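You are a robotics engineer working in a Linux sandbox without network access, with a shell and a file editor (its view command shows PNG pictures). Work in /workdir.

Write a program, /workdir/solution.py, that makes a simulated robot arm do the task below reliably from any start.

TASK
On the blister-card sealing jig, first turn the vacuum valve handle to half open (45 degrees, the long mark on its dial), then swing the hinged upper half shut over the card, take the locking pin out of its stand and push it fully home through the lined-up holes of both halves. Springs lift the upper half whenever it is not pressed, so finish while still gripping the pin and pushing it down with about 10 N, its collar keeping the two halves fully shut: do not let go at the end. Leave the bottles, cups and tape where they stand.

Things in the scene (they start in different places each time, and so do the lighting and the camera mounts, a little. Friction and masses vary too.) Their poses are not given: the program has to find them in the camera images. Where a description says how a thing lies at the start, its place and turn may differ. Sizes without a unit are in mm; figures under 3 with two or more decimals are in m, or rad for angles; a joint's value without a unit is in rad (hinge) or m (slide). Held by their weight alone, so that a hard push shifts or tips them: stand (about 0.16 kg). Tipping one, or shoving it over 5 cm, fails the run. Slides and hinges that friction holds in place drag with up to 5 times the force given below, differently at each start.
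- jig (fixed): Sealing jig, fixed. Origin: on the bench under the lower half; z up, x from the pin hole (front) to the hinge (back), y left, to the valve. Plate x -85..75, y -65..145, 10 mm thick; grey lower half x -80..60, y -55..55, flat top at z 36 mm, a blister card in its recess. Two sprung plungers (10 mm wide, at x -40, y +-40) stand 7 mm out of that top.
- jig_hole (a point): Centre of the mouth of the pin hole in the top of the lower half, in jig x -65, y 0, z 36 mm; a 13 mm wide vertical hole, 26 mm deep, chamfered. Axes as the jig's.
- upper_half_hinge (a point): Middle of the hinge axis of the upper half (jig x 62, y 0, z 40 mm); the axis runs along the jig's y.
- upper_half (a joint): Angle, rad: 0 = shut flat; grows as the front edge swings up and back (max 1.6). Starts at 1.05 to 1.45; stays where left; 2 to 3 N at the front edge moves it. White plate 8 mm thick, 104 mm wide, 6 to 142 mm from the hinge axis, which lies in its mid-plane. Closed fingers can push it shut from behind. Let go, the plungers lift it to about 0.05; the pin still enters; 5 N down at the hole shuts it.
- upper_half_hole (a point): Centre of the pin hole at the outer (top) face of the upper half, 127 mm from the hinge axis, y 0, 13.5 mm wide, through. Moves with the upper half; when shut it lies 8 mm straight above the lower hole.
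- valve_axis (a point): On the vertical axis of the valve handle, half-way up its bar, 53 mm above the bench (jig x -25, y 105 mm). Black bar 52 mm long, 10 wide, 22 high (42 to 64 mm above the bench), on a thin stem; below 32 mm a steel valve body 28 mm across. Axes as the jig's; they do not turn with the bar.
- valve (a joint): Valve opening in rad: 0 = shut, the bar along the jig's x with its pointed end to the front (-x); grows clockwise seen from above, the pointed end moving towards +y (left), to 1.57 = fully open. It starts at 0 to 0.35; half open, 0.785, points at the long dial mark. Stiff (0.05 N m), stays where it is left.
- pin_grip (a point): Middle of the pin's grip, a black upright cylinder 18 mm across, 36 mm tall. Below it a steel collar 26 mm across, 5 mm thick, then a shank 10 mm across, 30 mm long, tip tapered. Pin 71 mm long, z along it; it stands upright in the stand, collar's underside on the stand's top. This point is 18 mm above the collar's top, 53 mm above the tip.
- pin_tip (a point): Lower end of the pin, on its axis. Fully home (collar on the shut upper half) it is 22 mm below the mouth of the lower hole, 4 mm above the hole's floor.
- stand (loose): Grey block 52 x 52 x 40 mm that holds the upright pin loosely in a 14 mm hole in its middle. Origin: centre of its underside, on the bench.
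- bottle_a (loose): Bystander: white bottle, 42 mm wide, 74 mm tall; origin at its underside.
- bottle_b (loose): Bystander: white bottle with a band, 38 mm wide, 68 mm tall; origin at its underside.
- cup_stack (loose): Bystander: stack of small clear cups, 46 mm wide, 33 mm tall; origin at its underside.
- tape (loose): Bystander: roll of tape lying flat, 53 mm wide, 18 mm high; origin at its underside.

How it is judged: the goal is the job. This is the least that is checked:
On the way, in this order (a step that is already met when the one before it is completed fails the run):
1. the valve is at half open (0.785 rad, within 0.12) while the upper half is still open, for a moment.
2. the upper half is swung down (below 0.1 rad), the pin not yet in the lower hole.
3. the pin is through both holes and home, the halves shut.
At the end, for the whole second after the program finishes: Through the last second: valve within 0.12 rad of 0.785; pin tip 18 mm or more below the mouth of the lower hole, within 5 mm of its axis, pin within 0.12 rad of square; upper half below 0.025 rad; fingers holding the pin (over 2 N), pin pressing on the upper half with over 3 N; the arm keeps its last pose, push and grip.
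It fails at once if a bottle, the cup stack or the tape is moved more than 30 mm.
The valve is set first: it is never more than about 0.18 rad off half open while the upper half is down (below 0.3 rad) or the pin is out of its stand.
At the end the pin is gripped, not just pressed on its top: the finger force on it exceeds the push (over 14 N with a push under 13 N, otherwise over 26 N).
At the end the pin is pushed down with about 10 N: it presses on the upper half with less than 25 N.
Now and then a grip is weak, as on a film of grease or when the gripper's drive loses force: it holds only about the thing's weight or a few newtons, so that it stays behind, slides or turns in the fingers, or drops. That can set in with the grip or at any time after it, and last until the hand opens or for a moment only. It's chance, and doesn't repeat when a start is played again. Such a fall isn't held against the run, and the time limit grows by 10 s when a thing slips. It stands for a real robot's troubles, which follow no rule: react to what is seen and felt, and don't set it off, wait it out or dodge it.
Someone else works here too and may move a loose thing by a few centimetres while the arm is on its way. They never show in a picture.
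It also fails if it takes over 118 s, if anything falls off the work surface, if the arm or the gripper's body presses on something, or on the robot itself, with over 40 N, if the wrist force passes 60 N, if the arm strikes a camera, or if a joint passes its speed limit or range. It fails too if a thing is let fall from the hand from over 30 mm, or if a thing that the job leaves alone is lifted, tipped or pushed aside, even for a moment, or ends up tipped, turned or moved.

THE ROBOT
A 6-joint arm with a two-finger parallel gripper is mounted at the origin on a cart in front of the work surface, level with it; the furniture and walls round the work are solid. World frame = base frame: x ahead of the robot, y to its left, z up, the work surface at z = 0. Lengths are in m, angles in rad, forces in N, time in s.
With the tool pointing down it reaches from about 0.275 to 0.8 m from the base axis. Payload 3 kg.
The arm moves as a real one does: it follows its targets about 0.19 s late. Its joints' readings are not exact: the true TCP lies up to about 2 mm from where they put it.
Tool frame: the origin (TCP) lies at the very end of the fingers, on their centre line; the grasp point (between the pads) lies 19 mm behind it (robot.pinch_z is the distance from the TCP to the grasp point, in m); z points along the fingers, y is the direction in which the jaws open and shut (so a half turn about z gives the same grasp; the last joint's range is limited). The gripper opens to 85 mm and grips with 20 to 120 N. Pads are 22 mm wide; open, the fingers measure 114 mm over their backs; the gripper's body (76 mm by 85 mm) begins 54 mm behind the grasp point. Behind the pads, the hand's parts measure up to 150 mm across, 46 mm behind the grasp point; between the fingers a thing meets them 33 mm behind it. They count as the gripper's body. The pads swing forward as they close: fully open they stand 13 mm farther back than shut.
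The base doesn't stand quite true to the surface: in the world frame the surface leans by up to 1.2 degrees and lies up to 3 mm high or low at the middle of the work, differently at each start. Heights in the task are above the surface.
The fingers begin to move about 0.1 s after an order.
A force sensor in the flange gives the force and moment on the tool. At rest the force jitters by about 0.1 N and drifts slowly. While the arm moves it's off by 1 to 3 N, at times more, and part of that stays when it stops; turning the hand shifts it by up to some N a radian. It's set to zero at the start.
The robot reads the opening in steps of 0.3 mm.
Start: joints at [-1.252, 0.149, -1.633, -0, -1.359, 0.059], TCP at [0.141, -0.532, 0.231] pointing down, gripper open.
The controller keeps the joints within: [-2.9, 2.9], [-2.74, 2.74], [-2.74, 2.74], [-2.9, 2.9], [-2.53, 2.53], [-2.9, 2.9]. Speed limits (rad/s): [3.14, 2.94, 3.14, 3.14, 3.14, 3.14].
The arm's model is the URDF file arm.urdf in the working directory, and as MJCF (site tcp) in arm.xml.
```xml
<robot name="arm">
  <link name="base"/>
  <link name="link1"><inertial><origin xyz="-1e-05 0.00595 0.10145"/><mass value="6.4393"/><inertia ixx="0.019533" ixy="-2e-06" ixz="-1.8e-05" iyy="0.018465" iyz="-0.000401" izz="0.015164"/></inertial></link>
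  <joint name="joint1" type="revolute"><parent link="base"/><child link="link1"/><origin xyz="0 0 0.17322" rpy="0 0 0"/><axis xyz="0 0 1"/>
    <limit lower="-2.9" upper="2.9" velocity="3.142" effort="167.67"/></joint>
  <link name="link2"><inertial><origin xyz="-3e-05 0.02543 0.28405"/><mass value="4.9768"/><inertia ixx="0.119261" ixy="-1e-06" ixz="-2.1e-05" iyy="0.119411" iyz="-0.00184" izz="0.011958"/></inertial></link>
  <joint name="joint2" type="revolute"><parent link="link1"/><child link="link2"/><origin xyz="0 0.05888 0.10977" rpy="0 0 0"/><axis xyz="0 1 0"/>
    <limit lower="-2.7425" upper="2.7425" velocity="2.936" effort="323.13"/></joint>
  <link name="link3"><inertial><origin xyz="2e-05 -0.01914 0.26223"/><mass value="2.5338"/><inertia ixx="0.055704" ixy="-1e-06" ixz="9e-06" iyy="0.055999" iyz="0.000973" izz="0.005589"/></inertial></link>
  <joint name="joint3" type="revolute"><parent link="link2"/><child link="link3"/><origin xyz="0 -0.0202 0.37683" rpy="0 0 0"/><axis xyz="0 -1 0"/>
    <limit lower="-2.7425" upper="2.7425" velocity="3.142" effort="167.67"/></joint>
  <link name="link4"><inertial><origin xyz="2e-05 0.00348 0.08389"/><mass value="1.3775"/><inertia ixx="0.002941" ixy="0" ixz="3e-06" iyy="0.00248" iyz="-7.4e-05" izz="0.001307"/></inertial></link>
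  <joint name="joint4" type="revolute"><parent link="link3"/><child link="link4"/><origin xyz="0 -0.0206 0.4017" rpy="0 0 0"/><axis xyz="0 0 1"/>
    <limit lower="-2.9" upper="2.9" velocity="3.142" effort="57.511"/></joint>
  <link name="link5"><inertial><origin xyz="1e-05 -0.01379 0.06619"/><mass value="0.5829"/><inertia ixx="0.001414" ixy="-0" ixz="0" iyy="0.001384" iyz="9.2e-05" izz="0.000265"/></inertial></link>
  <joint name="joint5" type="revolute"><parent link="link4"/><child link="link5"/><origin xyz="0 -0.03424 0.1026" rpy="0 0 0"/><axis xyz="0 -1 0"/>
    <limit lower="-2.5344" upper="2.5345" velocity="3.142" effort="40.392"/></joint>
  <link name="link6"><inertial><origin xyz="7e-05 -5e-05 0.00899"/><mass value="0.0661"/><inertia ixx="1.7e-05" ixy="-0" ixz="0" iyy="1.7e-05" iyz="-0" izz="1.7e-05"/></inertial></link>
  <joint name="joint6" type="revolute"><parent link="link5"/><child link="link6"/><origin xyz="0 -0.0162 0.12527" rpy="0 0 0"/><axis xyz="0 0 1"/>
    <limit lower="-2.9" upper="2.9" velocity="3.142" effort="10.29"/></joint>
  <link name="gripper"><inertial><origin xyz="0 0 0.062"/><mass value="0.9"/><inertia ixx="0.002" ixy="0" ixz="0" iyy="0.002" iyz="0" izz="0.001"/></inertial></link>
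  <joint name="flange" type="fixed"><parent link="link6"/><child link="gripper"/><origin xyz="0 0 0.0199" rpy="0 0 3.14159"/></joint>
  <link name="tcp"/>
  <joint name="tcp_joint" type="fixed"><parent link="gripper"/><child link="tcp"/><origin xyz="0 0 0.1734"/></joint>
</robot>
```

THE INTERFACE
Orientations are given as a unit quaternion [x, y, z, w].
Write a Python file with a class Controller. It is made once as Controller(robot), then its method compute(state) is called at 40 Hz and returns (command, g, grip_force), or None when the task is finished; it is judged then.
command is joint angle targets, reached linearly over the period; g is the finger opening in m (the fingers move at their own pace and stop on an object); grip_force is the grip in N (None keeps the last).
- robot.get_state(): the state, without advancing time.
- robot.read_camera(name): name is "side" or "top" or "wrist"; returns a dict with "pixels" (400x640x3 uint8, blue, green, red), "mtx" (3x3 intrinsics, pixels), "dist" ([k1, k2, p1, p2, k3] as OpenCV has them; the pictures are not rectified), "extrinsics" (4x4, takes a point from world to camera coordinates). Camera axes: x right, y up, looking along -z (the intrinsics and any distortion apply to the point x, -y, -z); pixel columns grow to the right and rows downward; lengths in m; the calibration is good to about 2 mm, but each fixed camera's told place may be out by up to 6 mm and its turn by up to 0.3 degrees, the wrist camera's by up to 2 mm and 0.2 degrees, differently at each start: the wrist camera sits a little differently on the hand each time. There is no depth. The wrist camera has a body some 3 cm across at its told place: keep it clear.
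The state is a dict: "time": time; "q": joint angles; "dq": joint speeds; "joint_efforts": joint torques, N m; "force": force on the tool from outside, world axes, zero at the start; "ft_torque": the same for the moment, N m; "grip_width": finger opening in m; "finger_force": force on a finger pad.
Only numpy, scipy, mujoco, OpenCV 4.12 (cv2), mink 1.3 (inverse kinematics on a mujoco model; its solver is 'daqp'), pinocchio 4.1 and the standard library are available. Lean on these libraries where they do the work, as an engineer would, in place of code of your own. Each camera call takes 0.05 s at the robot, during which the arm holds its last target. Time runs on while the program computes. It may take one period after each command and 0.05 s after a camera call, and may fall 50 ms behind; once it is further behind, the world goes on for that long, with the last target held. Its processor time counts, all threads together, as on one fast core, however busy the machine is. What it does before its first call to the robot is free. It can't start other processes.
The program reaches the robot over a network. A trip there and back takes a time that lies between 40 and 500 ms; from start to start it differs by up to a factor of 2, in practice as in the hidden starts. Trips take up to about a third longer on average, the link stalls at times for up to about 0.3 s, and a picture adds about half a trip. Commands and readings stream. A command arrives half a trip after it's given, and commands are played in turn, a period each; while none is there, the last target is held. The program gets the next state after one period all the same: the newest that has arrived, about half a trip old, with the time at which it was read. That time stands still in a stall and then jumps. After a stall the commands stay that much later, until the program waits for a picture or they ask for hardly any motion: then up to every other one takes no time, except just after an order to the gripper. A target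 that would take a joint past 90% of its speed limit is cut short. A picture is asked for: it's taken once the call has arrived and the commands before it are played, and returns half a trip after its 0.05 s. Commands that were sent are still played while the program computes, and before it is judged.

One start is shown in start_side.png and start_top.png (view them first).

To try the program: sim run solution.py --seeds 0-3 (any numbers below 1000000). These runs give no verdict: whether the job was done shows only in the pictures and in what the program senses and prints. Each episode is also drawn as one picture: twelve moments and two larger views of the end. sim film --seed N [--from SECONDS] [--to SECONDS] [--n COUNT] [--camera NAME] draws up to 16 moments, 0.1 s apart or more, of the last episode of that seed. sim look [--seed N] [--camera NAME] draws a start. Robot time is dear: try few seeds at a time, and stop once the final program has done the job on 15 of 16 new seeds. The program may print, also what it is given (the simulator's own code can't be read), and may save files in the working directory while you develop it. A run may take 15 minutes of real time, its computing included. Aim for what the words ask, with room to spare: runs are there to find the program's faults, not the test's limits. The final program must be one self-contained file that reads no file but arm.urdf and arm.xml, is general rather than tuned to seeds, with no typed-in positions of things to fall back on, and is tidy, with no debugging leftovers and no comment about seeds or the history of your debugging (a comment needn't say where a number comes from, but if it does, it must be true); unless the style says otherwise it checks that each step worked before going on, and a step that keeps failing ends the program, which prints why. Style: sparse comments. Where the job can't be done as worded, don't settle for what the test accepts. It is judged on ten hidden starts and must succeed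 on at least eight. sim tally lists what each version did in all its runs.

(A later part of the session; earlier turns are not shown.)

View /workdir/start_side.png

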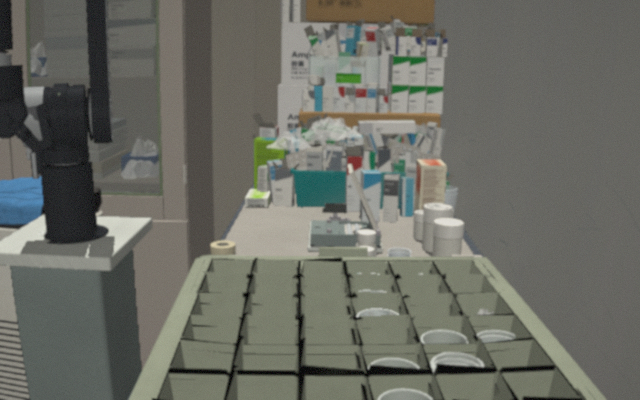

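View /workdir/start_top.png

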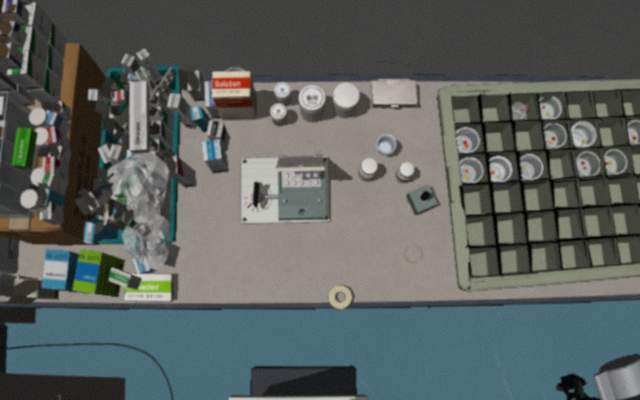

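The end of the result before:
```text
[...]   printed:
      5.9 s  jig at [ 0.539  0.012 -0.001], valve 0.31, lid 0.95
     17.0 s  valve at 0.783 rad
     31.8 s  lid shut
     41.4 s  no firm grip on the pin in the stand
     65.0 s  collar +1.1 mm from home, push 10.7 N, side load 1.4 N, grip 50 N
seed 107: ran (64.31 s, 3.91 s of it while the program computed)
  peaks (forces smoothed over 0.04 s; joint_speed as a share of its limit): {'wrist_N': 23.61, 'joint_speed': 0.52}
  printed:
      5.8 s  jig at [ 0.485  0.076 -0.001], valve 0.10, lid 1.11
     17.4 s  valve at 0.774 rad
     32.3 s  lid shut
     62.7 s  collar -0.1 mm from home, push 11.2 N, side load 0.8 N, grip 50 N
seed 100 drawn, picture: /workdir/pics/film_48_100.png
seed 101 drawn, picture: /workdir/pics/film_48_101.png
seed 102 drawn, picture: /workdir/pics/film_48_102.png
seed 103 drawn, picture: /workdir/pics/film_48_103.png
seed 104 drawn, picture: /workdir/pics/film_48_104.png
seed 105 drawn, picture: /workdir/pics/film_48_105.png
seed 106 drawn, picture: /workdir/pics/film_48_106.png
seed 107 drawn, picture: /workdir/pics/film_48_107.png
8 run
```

```bash
cd /workdir; python -c "
import cv2,numpy as np
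ims=[cv2.resize(cv2.imread(f'pics/film_48_{s}.png')[675:],None,fx=.8,fy=.8,interpolation=3) for s in range(100,108)]
cv2.imwrite('m.png',np.vstack([np.hstack(ims[i:i+2]) for i in range(0,8,2)]))"; sim film --seed 102 --from 7 --to 30 --n 16 --camera top
```

View /workdir/m.png

```text
picture: /workdir/pics/part_0_102.png
```

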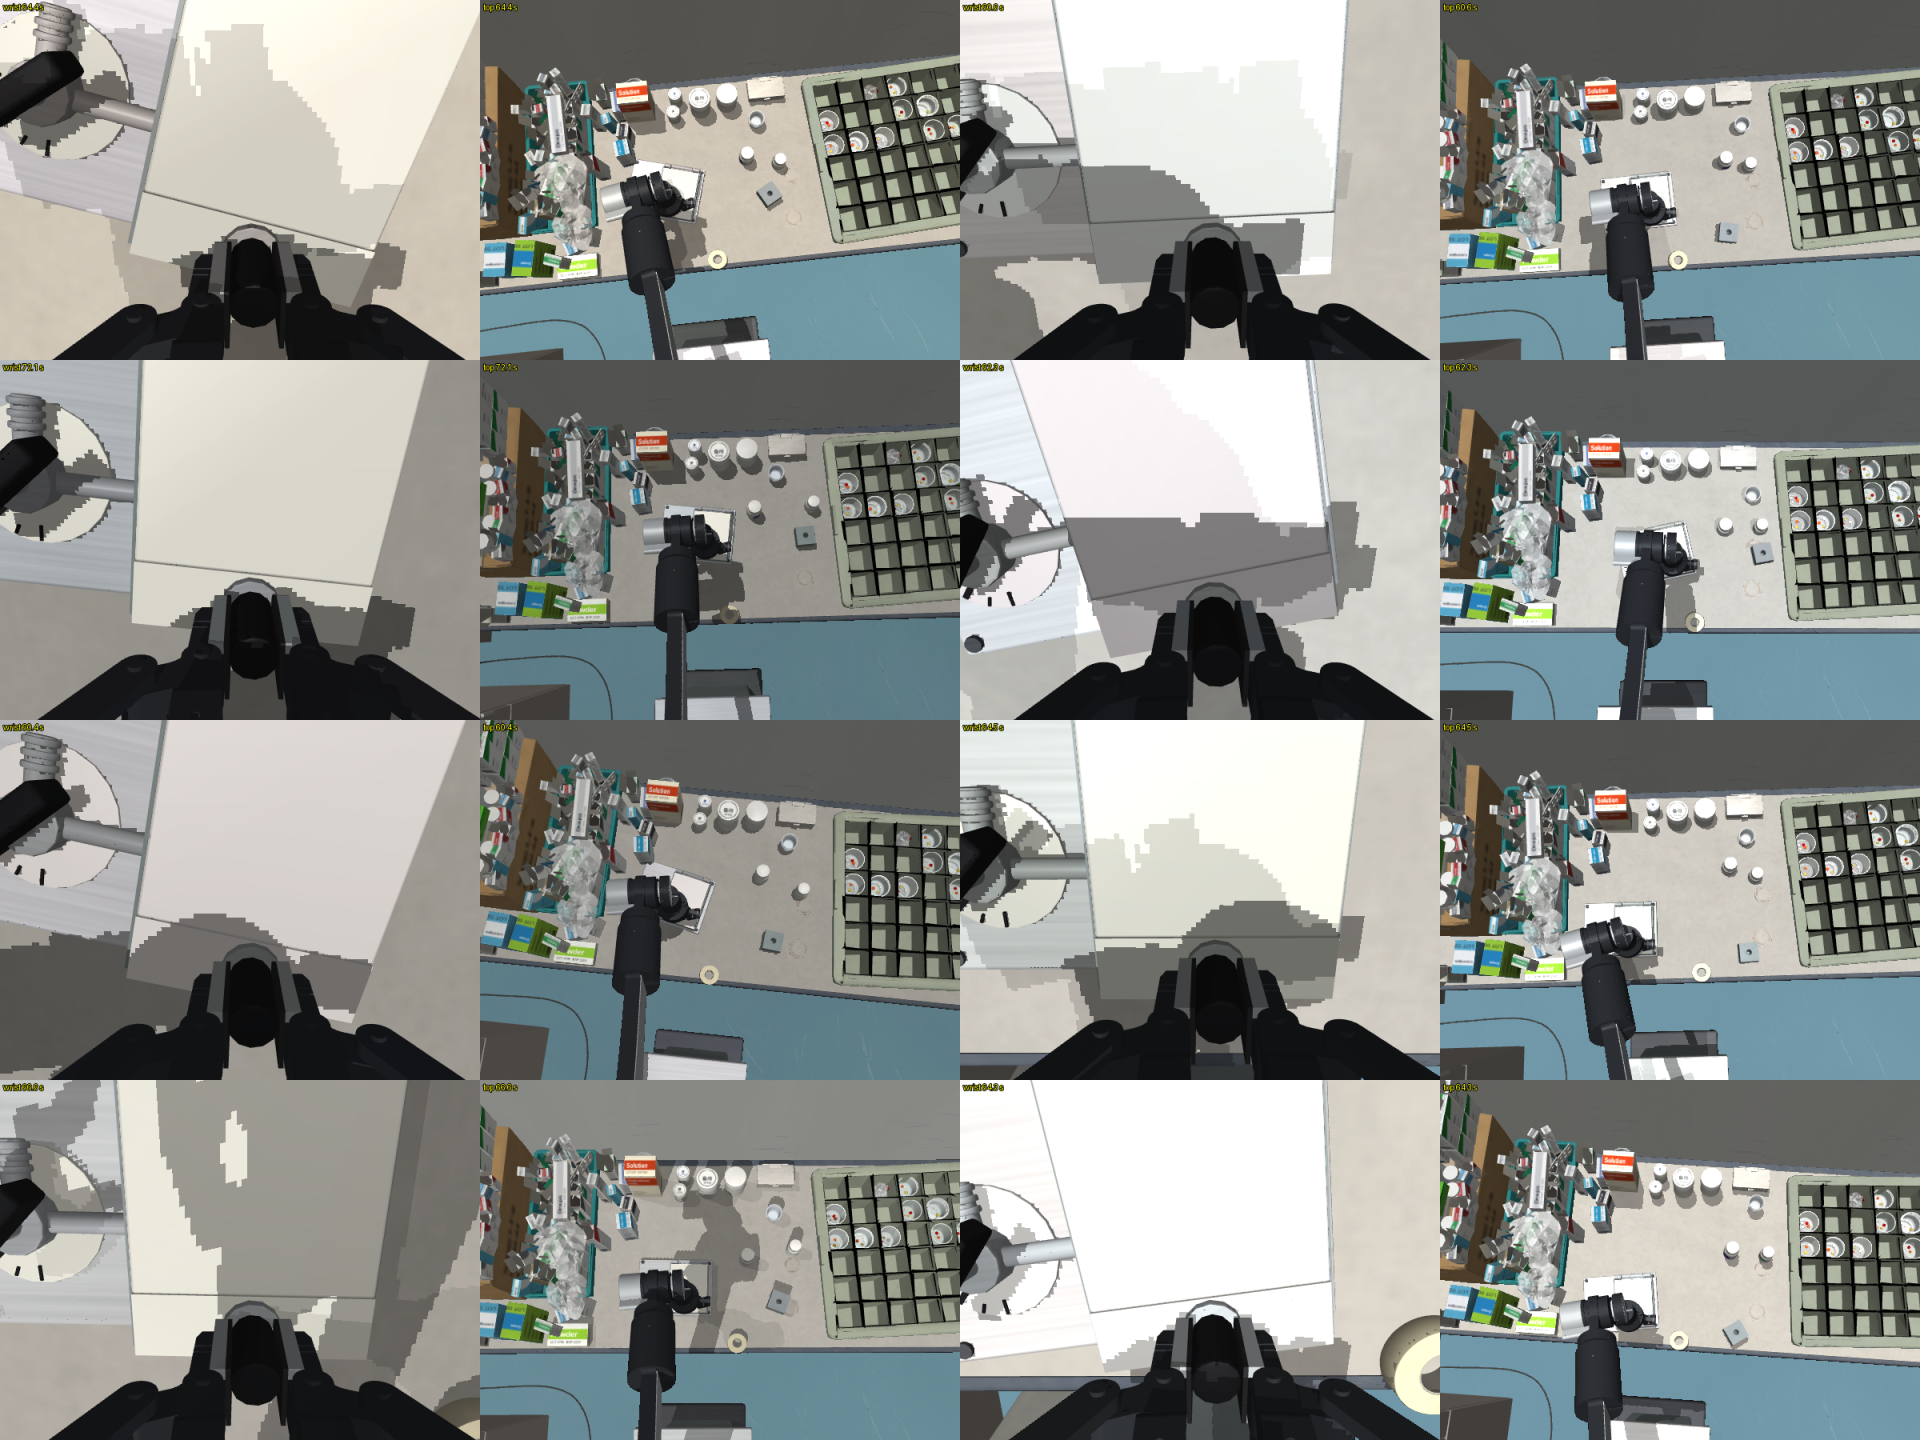

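```bash
cd /workdir; cat > dev/moved.py <<'E'
_L=Controller
class Controller(_L):
    n=0; turns=0
    def see_in_stand(s,view,radius):
        r=super().see_in_stand(view,radius); s.n+=1
        if s.n==1:
            d=np.array([0.03,0.025,0]) if s.scene['jig_rz']>0 else np.array([-0.03,-0.025,0])
            s.scene.put_stand(s.scene.frame('stand')[0]+d); s.say(f'belief shifted by {d}')
        return r
    def follow(s,path,seconds,limit=25.):
        if limit==35 and s.turns==0:
            s.turns=1; s.say('turn cut to half'); return (yield from super().follow(lambda u:path(u/2),seconds,limit))
        return (yield from super().follow(path,seconds,limit))
E
(cat solution.py dev/log.py dev/moved.py) > dev/try.py; sim run dev/try.py --seeds 1,2
```

View /workdir/pics/part_0_102.png

```text
seed 1: ran (71.18 s, 4.49 s of it while the program computed)
  peaks (forces smoothed over 0.04 s; joint_speed as a share of its limit): {'wrist_N': 21.75, 'joint_speed': 0.49}
  printed:
    data/r_21669_3136.pkl
      5.0 s  jig at [0.583 0.018 0.   ], valve 0.06, lid 1.16
     10.2 s  turn cut to half
     15.5 s  valve at 0.414 rad
     22.0 s  valve at 0.779 rad
     37.5 s  lid shut
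     40.7 s  belief shifted by [0.03  0.025 0.   ]
     42.8 s  the stand has been moved
     69.7 s  collar -0.7 mm from home, push 11.4 N, side load 6.4 N, grip 50 N
seed 2: ran (74.19 s, 5.33 s of it while the program computed)
  peaks (forces smoothed over 0.04 s; joint_speed as a share of its limit): {'wrist_N': 21.06, 'joint_speed': 0.55}
  printed:
    data/r_21669_3138.pkl
      5.4 s  jig at [ 0.505  0.029 -0.002], valve 0.04, lid 1.34
     11.2 s  turn cut to half
     15.8 s  valve at 0.396 rad
     22.5 s  valve at 0.779 rad
     37.2 s  lid shut
     40.3 s  belief shifted by [-0.03  -0.025  0.   ]
     43.7 s  looking for the pin
     72.7 s  collar +0.4 mm from home, push 10.5 N, side load 1.4 N, grip 50 N
seed 1 drawn, picture: /workdir/pics/film_50_1.png
seed 2 drawn, picture: /workdir/pics/film_50_2.png
2 run
```

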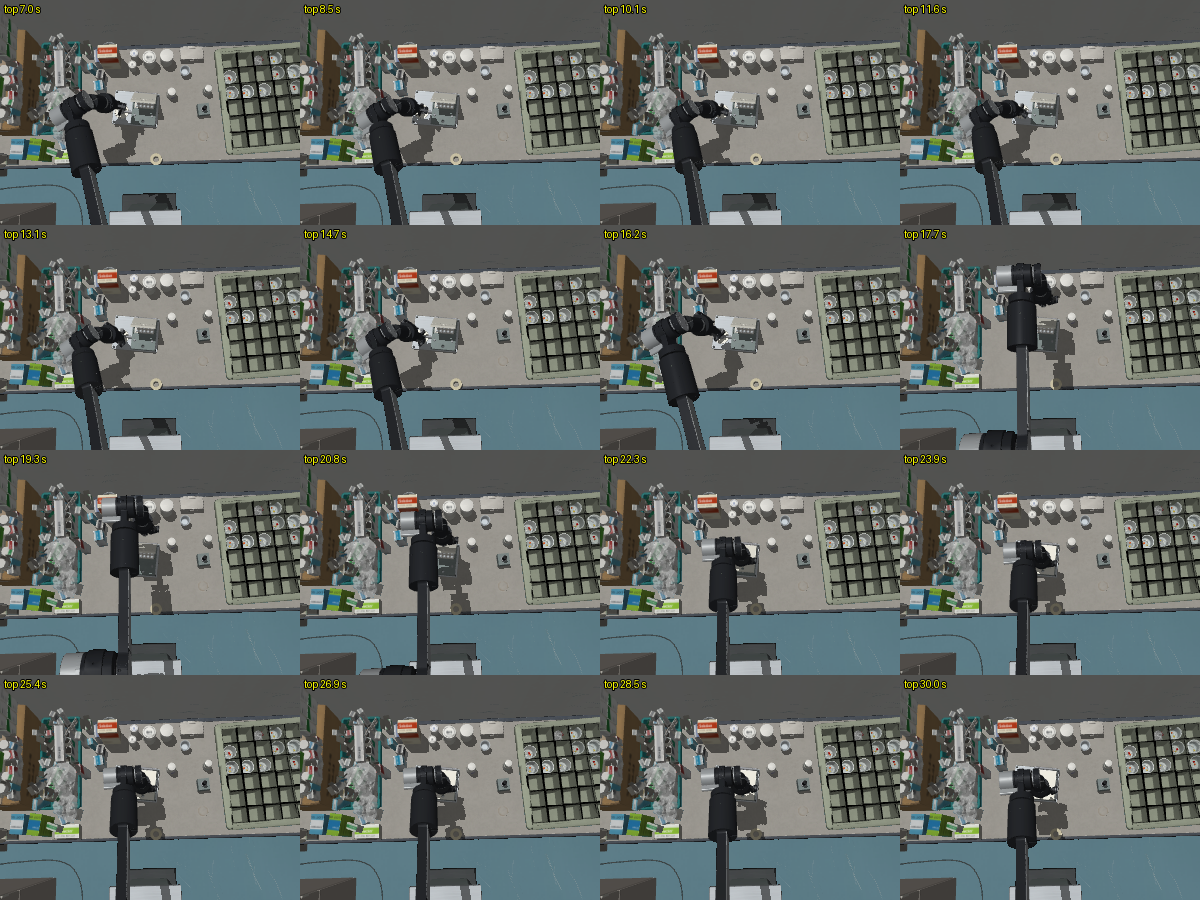

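```bash
cd /workdir; sim run solution.py --seeds 108-115 | grep -v drawn; python -c "
import cv2,numpy as np,glob,os
ims=[cv2.resize(cv2.imread(max(glob.glob(f'pics/film_*_{s}.png'),key=os.path.getmtime))[675:],None,fx=.8,fy=.8,interpolation=3) for s in range(108,116)]
cv2.imwrite('m.png',np.vstack([np.hstack(ims[i:i+2]) for i in range(0,8,2)]))"; sim tally solution.py
```

View /workdir/m.png

```text
seed 108: ran (61.93 s, 4.23 s of it while the program computed)
  peaks (forces smoothed over 0.04 s; joint_speed as a share of its limit): {'wrist_N': 21.65, 'joint_speed': 0.53}
  printed:
      5.7 s  jig at [ 0.586  0.05  -0.001], valve 0.20, lid 1.42
     18.0 s  valve at 0.781 rad
     32.8 s  lid shut
     60.4 s  collar +1.1 mm from home, push 10.5 N, side load 3.1 N, grip 50 N
seed 109: ran (61.75 s, 3.98 s of it while the program computed)
  peaks (forces smoothed over 0.04 s; joint_speed as a share of its limit): {'wrist_N': 23.88, 'joint_speed': 0.54}
  printed:
      5.5 s  jig at [ 0.539  0.009 -0.001], valve 0.24, lid 1.41
     17.3 s  valve at 0.774 rad
     32.2 s  lid shut
     60.2 s  collar +0.8 mm from home, push 10.8 N, side load 2.2 N, grip 50 N
seed 110: ran (58.34 s, 3.93 s of it while the program computed)
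  peaks (forces smoothed over 0.04 s; joint_speed as a share of its limit): {'wrist_N': 20.85, 'joint_speed': 0.53}
  printed:
      5.4 s  jig at [ 0.554  0.054 -0.002], valve 0.25, lid 1.37
     15.8 s  valve at 0.775 rad
     30.5 s  lid shut
     56.8 s  collar +1.6 mm from home, push 10.4 N, side load 2.0 N, grip 50 N
seed 111: ran (66.36 s, 4.33 s of it while the program computed)
  peaks (forces smoothed over 0.04 s; joint_speed as a share of its limit): {'wrist_N': 19.69, 'joint_speed': 0.53}
  printed:
      5.4 s  jig at [0.506 0.094 0.   ], valve 0.07, lid 1.09
     15.8 s  valve at 0.778 rad
     30.2 s  lid shut
     39.3 s  no firm grip on the pin in the stand
     64.9 s  collar +0.2 mm from home, push 10.8 N, side load 0.8 N, grip 50 N
seed 112: ran (58.45 s, 3.9 s of it while the program computed)
  peaks (forces smoothed over 0.04 s; joint_speed as a share of its limit): {'wrist_N': 22.74, 'joint_speed': 0.54}
  printed:
      5.3 s  jig at [ 0.528  0.043 -0.003], valve 0.20, lid 1.26
     15.6 s  valve at 0.771 rad
     30.7 s  lid shut
     57.0 s  collar +1.1 mm from home, push 10.0 N, side load 2.0 N, grip 50 N
seed 113: ran (61.6 s, 3.73 s of it while the program computed)
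  peaks (forces smoothed over 0.04 s; joint_speed as a share of its limit): {'wrist_N': 19.15, 'joint_speed': 0.49}
  printed:
      5.1 s  jig at [ 0.644 -0.029 -0.   ], valve 0.20, lid 1.31
     16.6 s  valve at 0.782 rad
     31.4 s  lid shut
     60.1 s  collar -0.5 mm from home, push 10.8 N, side load 1.5 N, grip 50 N
seed 114: ran (78.56 s, 4.28 s of it while the program computed)
  peaks (forces smoothed over 0.04 s; joint_speed as a share of its limit): {'wrist_N': 20.22, 'joint_speed': 0.49}
  printed:
      5.3 s  jig at [ 0.539 -0.085 -0.002], valve 0.03, lid 1.04
     17.1 s  valve at 0.781 rad
     32.0 s  lid shut
     59.9 s  collar +0.6 mm from home, push 15.6 N, side load 2.3 N, grip 50 N
     59.9 s  letting go of the pin in the hole to grip it anew
     77.0 s  collar +1.1 mm from home, push 10.8 N, side load 2.7 N, grip 50 N
seed 115: ran (62.05 s, 3.93 s of it while the program computed)
  peaks (forces smoothed over 0.04 s; joint_speed as a share of its limit): {'wrist_N': 21.36, 'joint_speed': 0.51}
  printed:
      5.2 s  jig at [ 0.522  0.015 -0.001], valve 0.02, lid 1.29
     16.6 s  valve at 0.778 rad
     31.2 s  lid shut
     60.6 s  collar -0.5 mm from home, push 13.3 N, side load 1.2 N, grip 50 N
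8 run
versions 1-5: 19 runs
version 6, dev/try.py: 3 runs, on seeds 2-3,9; peak wrist force 21 N, highest fall 0 mm, largest shift of a thing to be left alone 3 mm
version 7, dev/try.py: 1 runs, on seeds 9; peak wrist force 18 N, highest fall 0 mm, largest shift of a thing to be left alone 0 mm
version 8, dev/try.py: 2 runs, on seeds 0,4; peak wrist force 29 N, highest fall 8 mm, largest shift of a thing to be left alone 3 mm
version 9, dev/try.py: 2 runs, on seeds 0-1; peak wrist force 25 N, highest fall 10 mm, largest shift of a thing to be left alone 3 mm
version 10, dev/try.py: 1 runs, on seeds 0; peak wrist force 24 N, highest fall 4 mm, largest shift of a thing to be left alone 2 mm
version 11, dev/try.py: 5 runs, on seeds 4-8; peak wrist force 28 N, highest fall 0 mm, largest shift of a thing to be left alone 3 mm
version 12, dev/try.py: 2 runs, on seeds 0,6; peak wrist force 25 N, highest fall 8 mm, largest shift of a thing to be left alone 3 mm
version 13, dev/try2.py: 1 runs, on seeds 20; peak wrist force 20 N, highest fall 1 mm, largest shift of a thing to be left alone 0 mm
version 14, dev/try2.py: 2 runs, on seeds 20-21; peak wrist force 22 N, highest fall 2 mm, largest shift of a thing to be left alone 0 mm
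version 15, dev/try.py: 2 runs, on seeds 0,7; peak wrist force 24 N, highest fall 8 mm, largest shift of a thing to be left alone 2 mm
version 16, solution.py as it stands: 16 runs, on seeds 100-115; peak wrist force 26 N, highest fall 0 mm, largest shift of a thing to be left alone 3 mm
version 17, dev/try.py: 2 runs, on seeds 1-2; peak wrist force 22 N, highest fall 0 mm, largest shift of a thing to be left alone 3 mm
```

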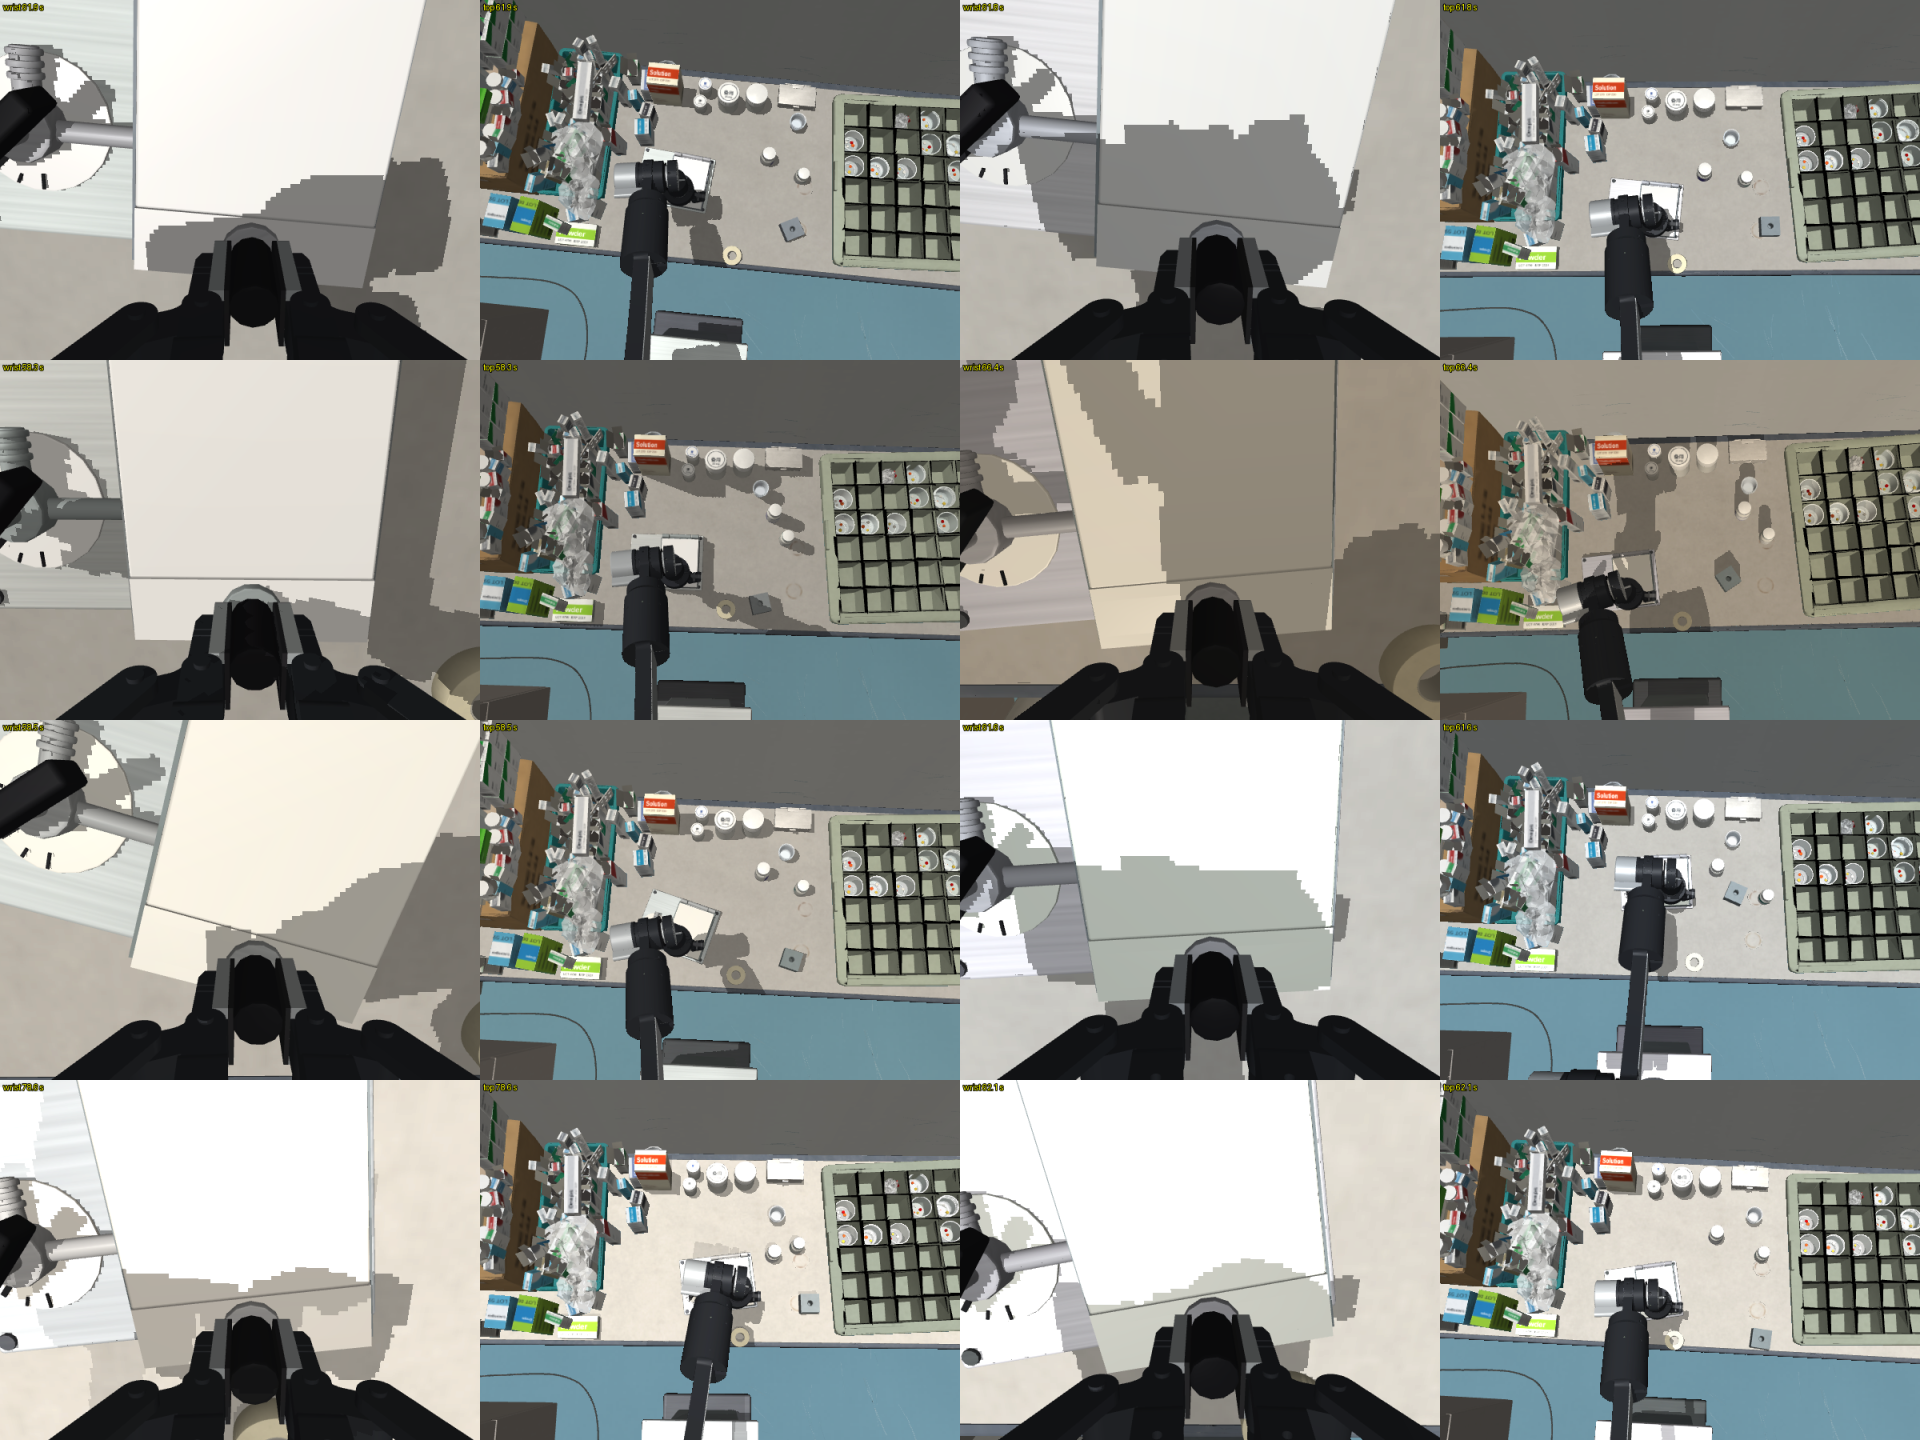

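```bash
cd /workdir && sim tally | tail -40; ls -la . data | head -120
```

```bash
cd /workdir && sed -n 1,520p solution.py
```

```bash
cd /workdir && sed -n 520,1000p solution.py; cat dev/log.py dev/show.py
```

```text
versions 1-5: 19 runs
version 6, dev/try.py: 3 runs, on seeds 2-3,9; peak wrist force 21 N, highest fall 0 mm, largest shift of a thing to be left alone 3 mm
version 7, dev/try.py: 1 runs, on seeds 9; peak wrist force 18 N, highest fall 0 mm, largest shift of a thing to be left alone 0 mm
version 8, dev/try.py: 2 runs, on seeds 0,4; peak wrist force 29 N, highest fall 8 mm, largest shift of a thing to be left alone 3 mm
version 9, dev/try.py: 2 runs, on seeds 0-1; peak wrist force 25 N, highest fall 10 mm, largest shift of a thing to be left alone 3 mm
version 10, dev/try.py: 1 runs, on seeds 0; peak wrist force 24 N, highest fall 4 mm, largest shift of a thing to be left alone 2 mm
version 11, dev/try.py: 5 runs, on seeds 4-8; peak wrist force 28 N, highest fall 0 mm, largest shift of a thing to be left alone 3 mm
version 12, dev/try.py: 2 runs, on seeds 0,6; peak wrist force 25 N, highest fall 8 mm, largest shift of a thing to be left alone 3 mm
version 13, dev/try2.py: 1 runs, on seeds 20; peak wrist force 20 N, highest fall 1 mm, largest shift of a thing to be left alone 0 mm
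version 14, dev/try2.py: 2 runs, on seeds 20-21; peak wrist force 22 N, highest fall 2 mm, largest shift of a thing to be left alone 0 mm
version 15, dev/try.py: 2 runs, on seeds 0,7; peak wrist force 24 N, highest fall 8 mm, largest shift of a thing to be left alone 2 mm
version 16, solution.py as it stands: 16 runs, on seeds 100-115; peak wrist force 26 N, highest fall 0 mm, largest shift of a thing to be left alone 3 mm
version 17, dev/try.py: 2 runs, on seeds 1-2; peak wrist force 22 N, highest fall 0 mm, largest shift of a thing to be left alone 3 mm
.:
total 19752
drwxr-xr-x  5 agent agent    4096 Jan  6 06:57 .
drwxr-xr-x 23 root  root     4096 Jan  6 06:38 ..
-rw-r--r--  1 agent agent    3056 Jan  1  1970 arm.urdf
-rw-r--r--  1 agent agent    2088 Jan  1  1970 arm.xml
drwxr-xr-x  2 agent agent    4096 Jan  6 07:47 data
drwxr-xr-x  2 agent agent    4096 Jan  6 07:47 dev
-rw-r--r--  1 agent agent 2204072 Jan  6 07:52 m.png
-rw-r--r--  1 agent agent 3202358 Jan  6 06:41 m0.png
-rw-r--r--  1 agent agent 1006166 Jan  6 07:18 m1.png
-rw-r--r--  1 agent agent 3151506 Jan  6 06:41 m2.png
-rw-r--r--  1 agent agent 3242099 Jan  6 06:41 m3.png
-rw-r--r--  1 agent agent 3218218 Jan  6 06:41 m4.png
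-rw-r--r--  1 agent agent 3283047 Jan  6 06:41 m5.png
drwxr-xr-x  2 agent agent    4096 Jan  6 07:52 pics
-rw-r--r--  1 agent agent   46331 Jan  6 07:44 solution.py
-rw-r--r--  1 agent agent  397741 Jan  1  1970 start_side.png
-rw-r--r--  1 agent agent  422246 Jan  1  1970 start_top.png

data:
total 297436
drwxr-xr-x 2 agent agent     4096 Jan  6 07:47 .
drwxr-xr-x 5 agent agent     4096 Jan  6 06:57 ..
-rw-r--r-- 1 agent agent  6920018 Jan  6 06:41 a0_1048.pkl
-rw-r--r-- 1 agent agent  6920018 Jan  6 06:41 a1_1041.pkl
-rw-r--r-- 1 agent agent  6920018 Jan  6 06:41 a2_1042.pkl
-rw-r--r-- 1 agent agent  6920018 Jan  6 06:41 a3_1046.pkl
-rw-r--r-- 1 agent agent  6920018 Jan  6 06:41 a4_1075.pkl
-rw-r--r-- 1 agent agent  6920018 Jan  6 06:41 a5_1078.pkl
-rw-r--r-- 1 agent agent  8578775 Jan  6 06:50 r_18231_1300.pkl
-rw-r--r-- 1 agent agent  8648094 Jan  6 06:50 r_18239_1299.pkl
-rw-r--r-- 1 agent agent  2563445 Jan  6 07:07 r_19249_2034.pkl
-rw-r--r-- 1 agent agent  7694886 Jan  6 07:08 r_19249_2035.pkl
-rw-r--r-- 1 agent agent  8269922 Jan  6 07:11 r_19460_2138.pkl
-rw-r--r-- 1 agent agent  8257211 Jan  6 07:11 r_19460_2139.pkl
-rw-r--r-- 1 agent agent  8237810 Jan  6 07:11 r_19461_2136.pkl
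-rw-r--r-- 1 agent agent  7032154 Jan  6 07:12 r_19544_2203.pkl
-rw-r--r-- 1 agent agent  8983232 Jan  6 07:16 r_19739_2288.pkl
-rw-r--r-- 1 agent agent 14414623 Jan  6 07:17 r_19739_2289.pkl
-rw-r--r-- 1 agent agent  8982563 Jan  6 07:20 r_19948_2406.pkl
-rw-r--r-- 1 agent agent 14223295 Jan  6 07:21 r_19949_2405.pkl
-rw-r--r-- 1 agent agent 15819043 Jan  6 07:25 r_20190_2502.pkl
-rw-r--r-- 1 agent agent  7646370 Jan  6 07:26 r_20344_2522.pkl
-rw-r--r-- 1 agent agent  7663095 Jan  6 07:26 r_20344_2525.pkl
-rw-r--r-- 1 agent agent  7622955 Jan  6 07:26 r_20344_2527.pkl
-rw-r--r-- 1 agent agent  7639680 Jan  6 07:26 r_20344_2528.pkl
-rw-r--r-- 1 agent agent 10311411 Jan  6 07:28 r_20416_2557.pkl
-rw-r--r-- 1 agent agent 14363380 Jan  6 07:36 r_20834_2699.pkl
-rw-r--r-- 1 agent agent 13412669 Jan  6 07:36 r_20834_2701.pkl
-rw-r--r-- 1 agent agent  8686413 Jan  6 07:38 r_20993_2736.pkl
-rw-r--r-- 1 agent agent  8618844 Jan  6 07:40 r_21139_2812.pkl
-rw-r--r-- 1 agent agent  8659653 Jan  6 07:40 r_21140_2813.pkl
-rw-r--r-- 1 agent agent 13622773 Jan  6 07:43 r_21239_2850.pkl
-rw-r--r-- 1 agent agent 12628891 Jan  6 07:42 r_21239_2851.pkl
-rw-r--r-- 1 agent agent  9400231 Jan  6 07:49 r_21669_3136.pkl
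-rw-r--r-- 1 agent agent 10985477 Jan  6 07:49 r_21669_3138.pkl
```

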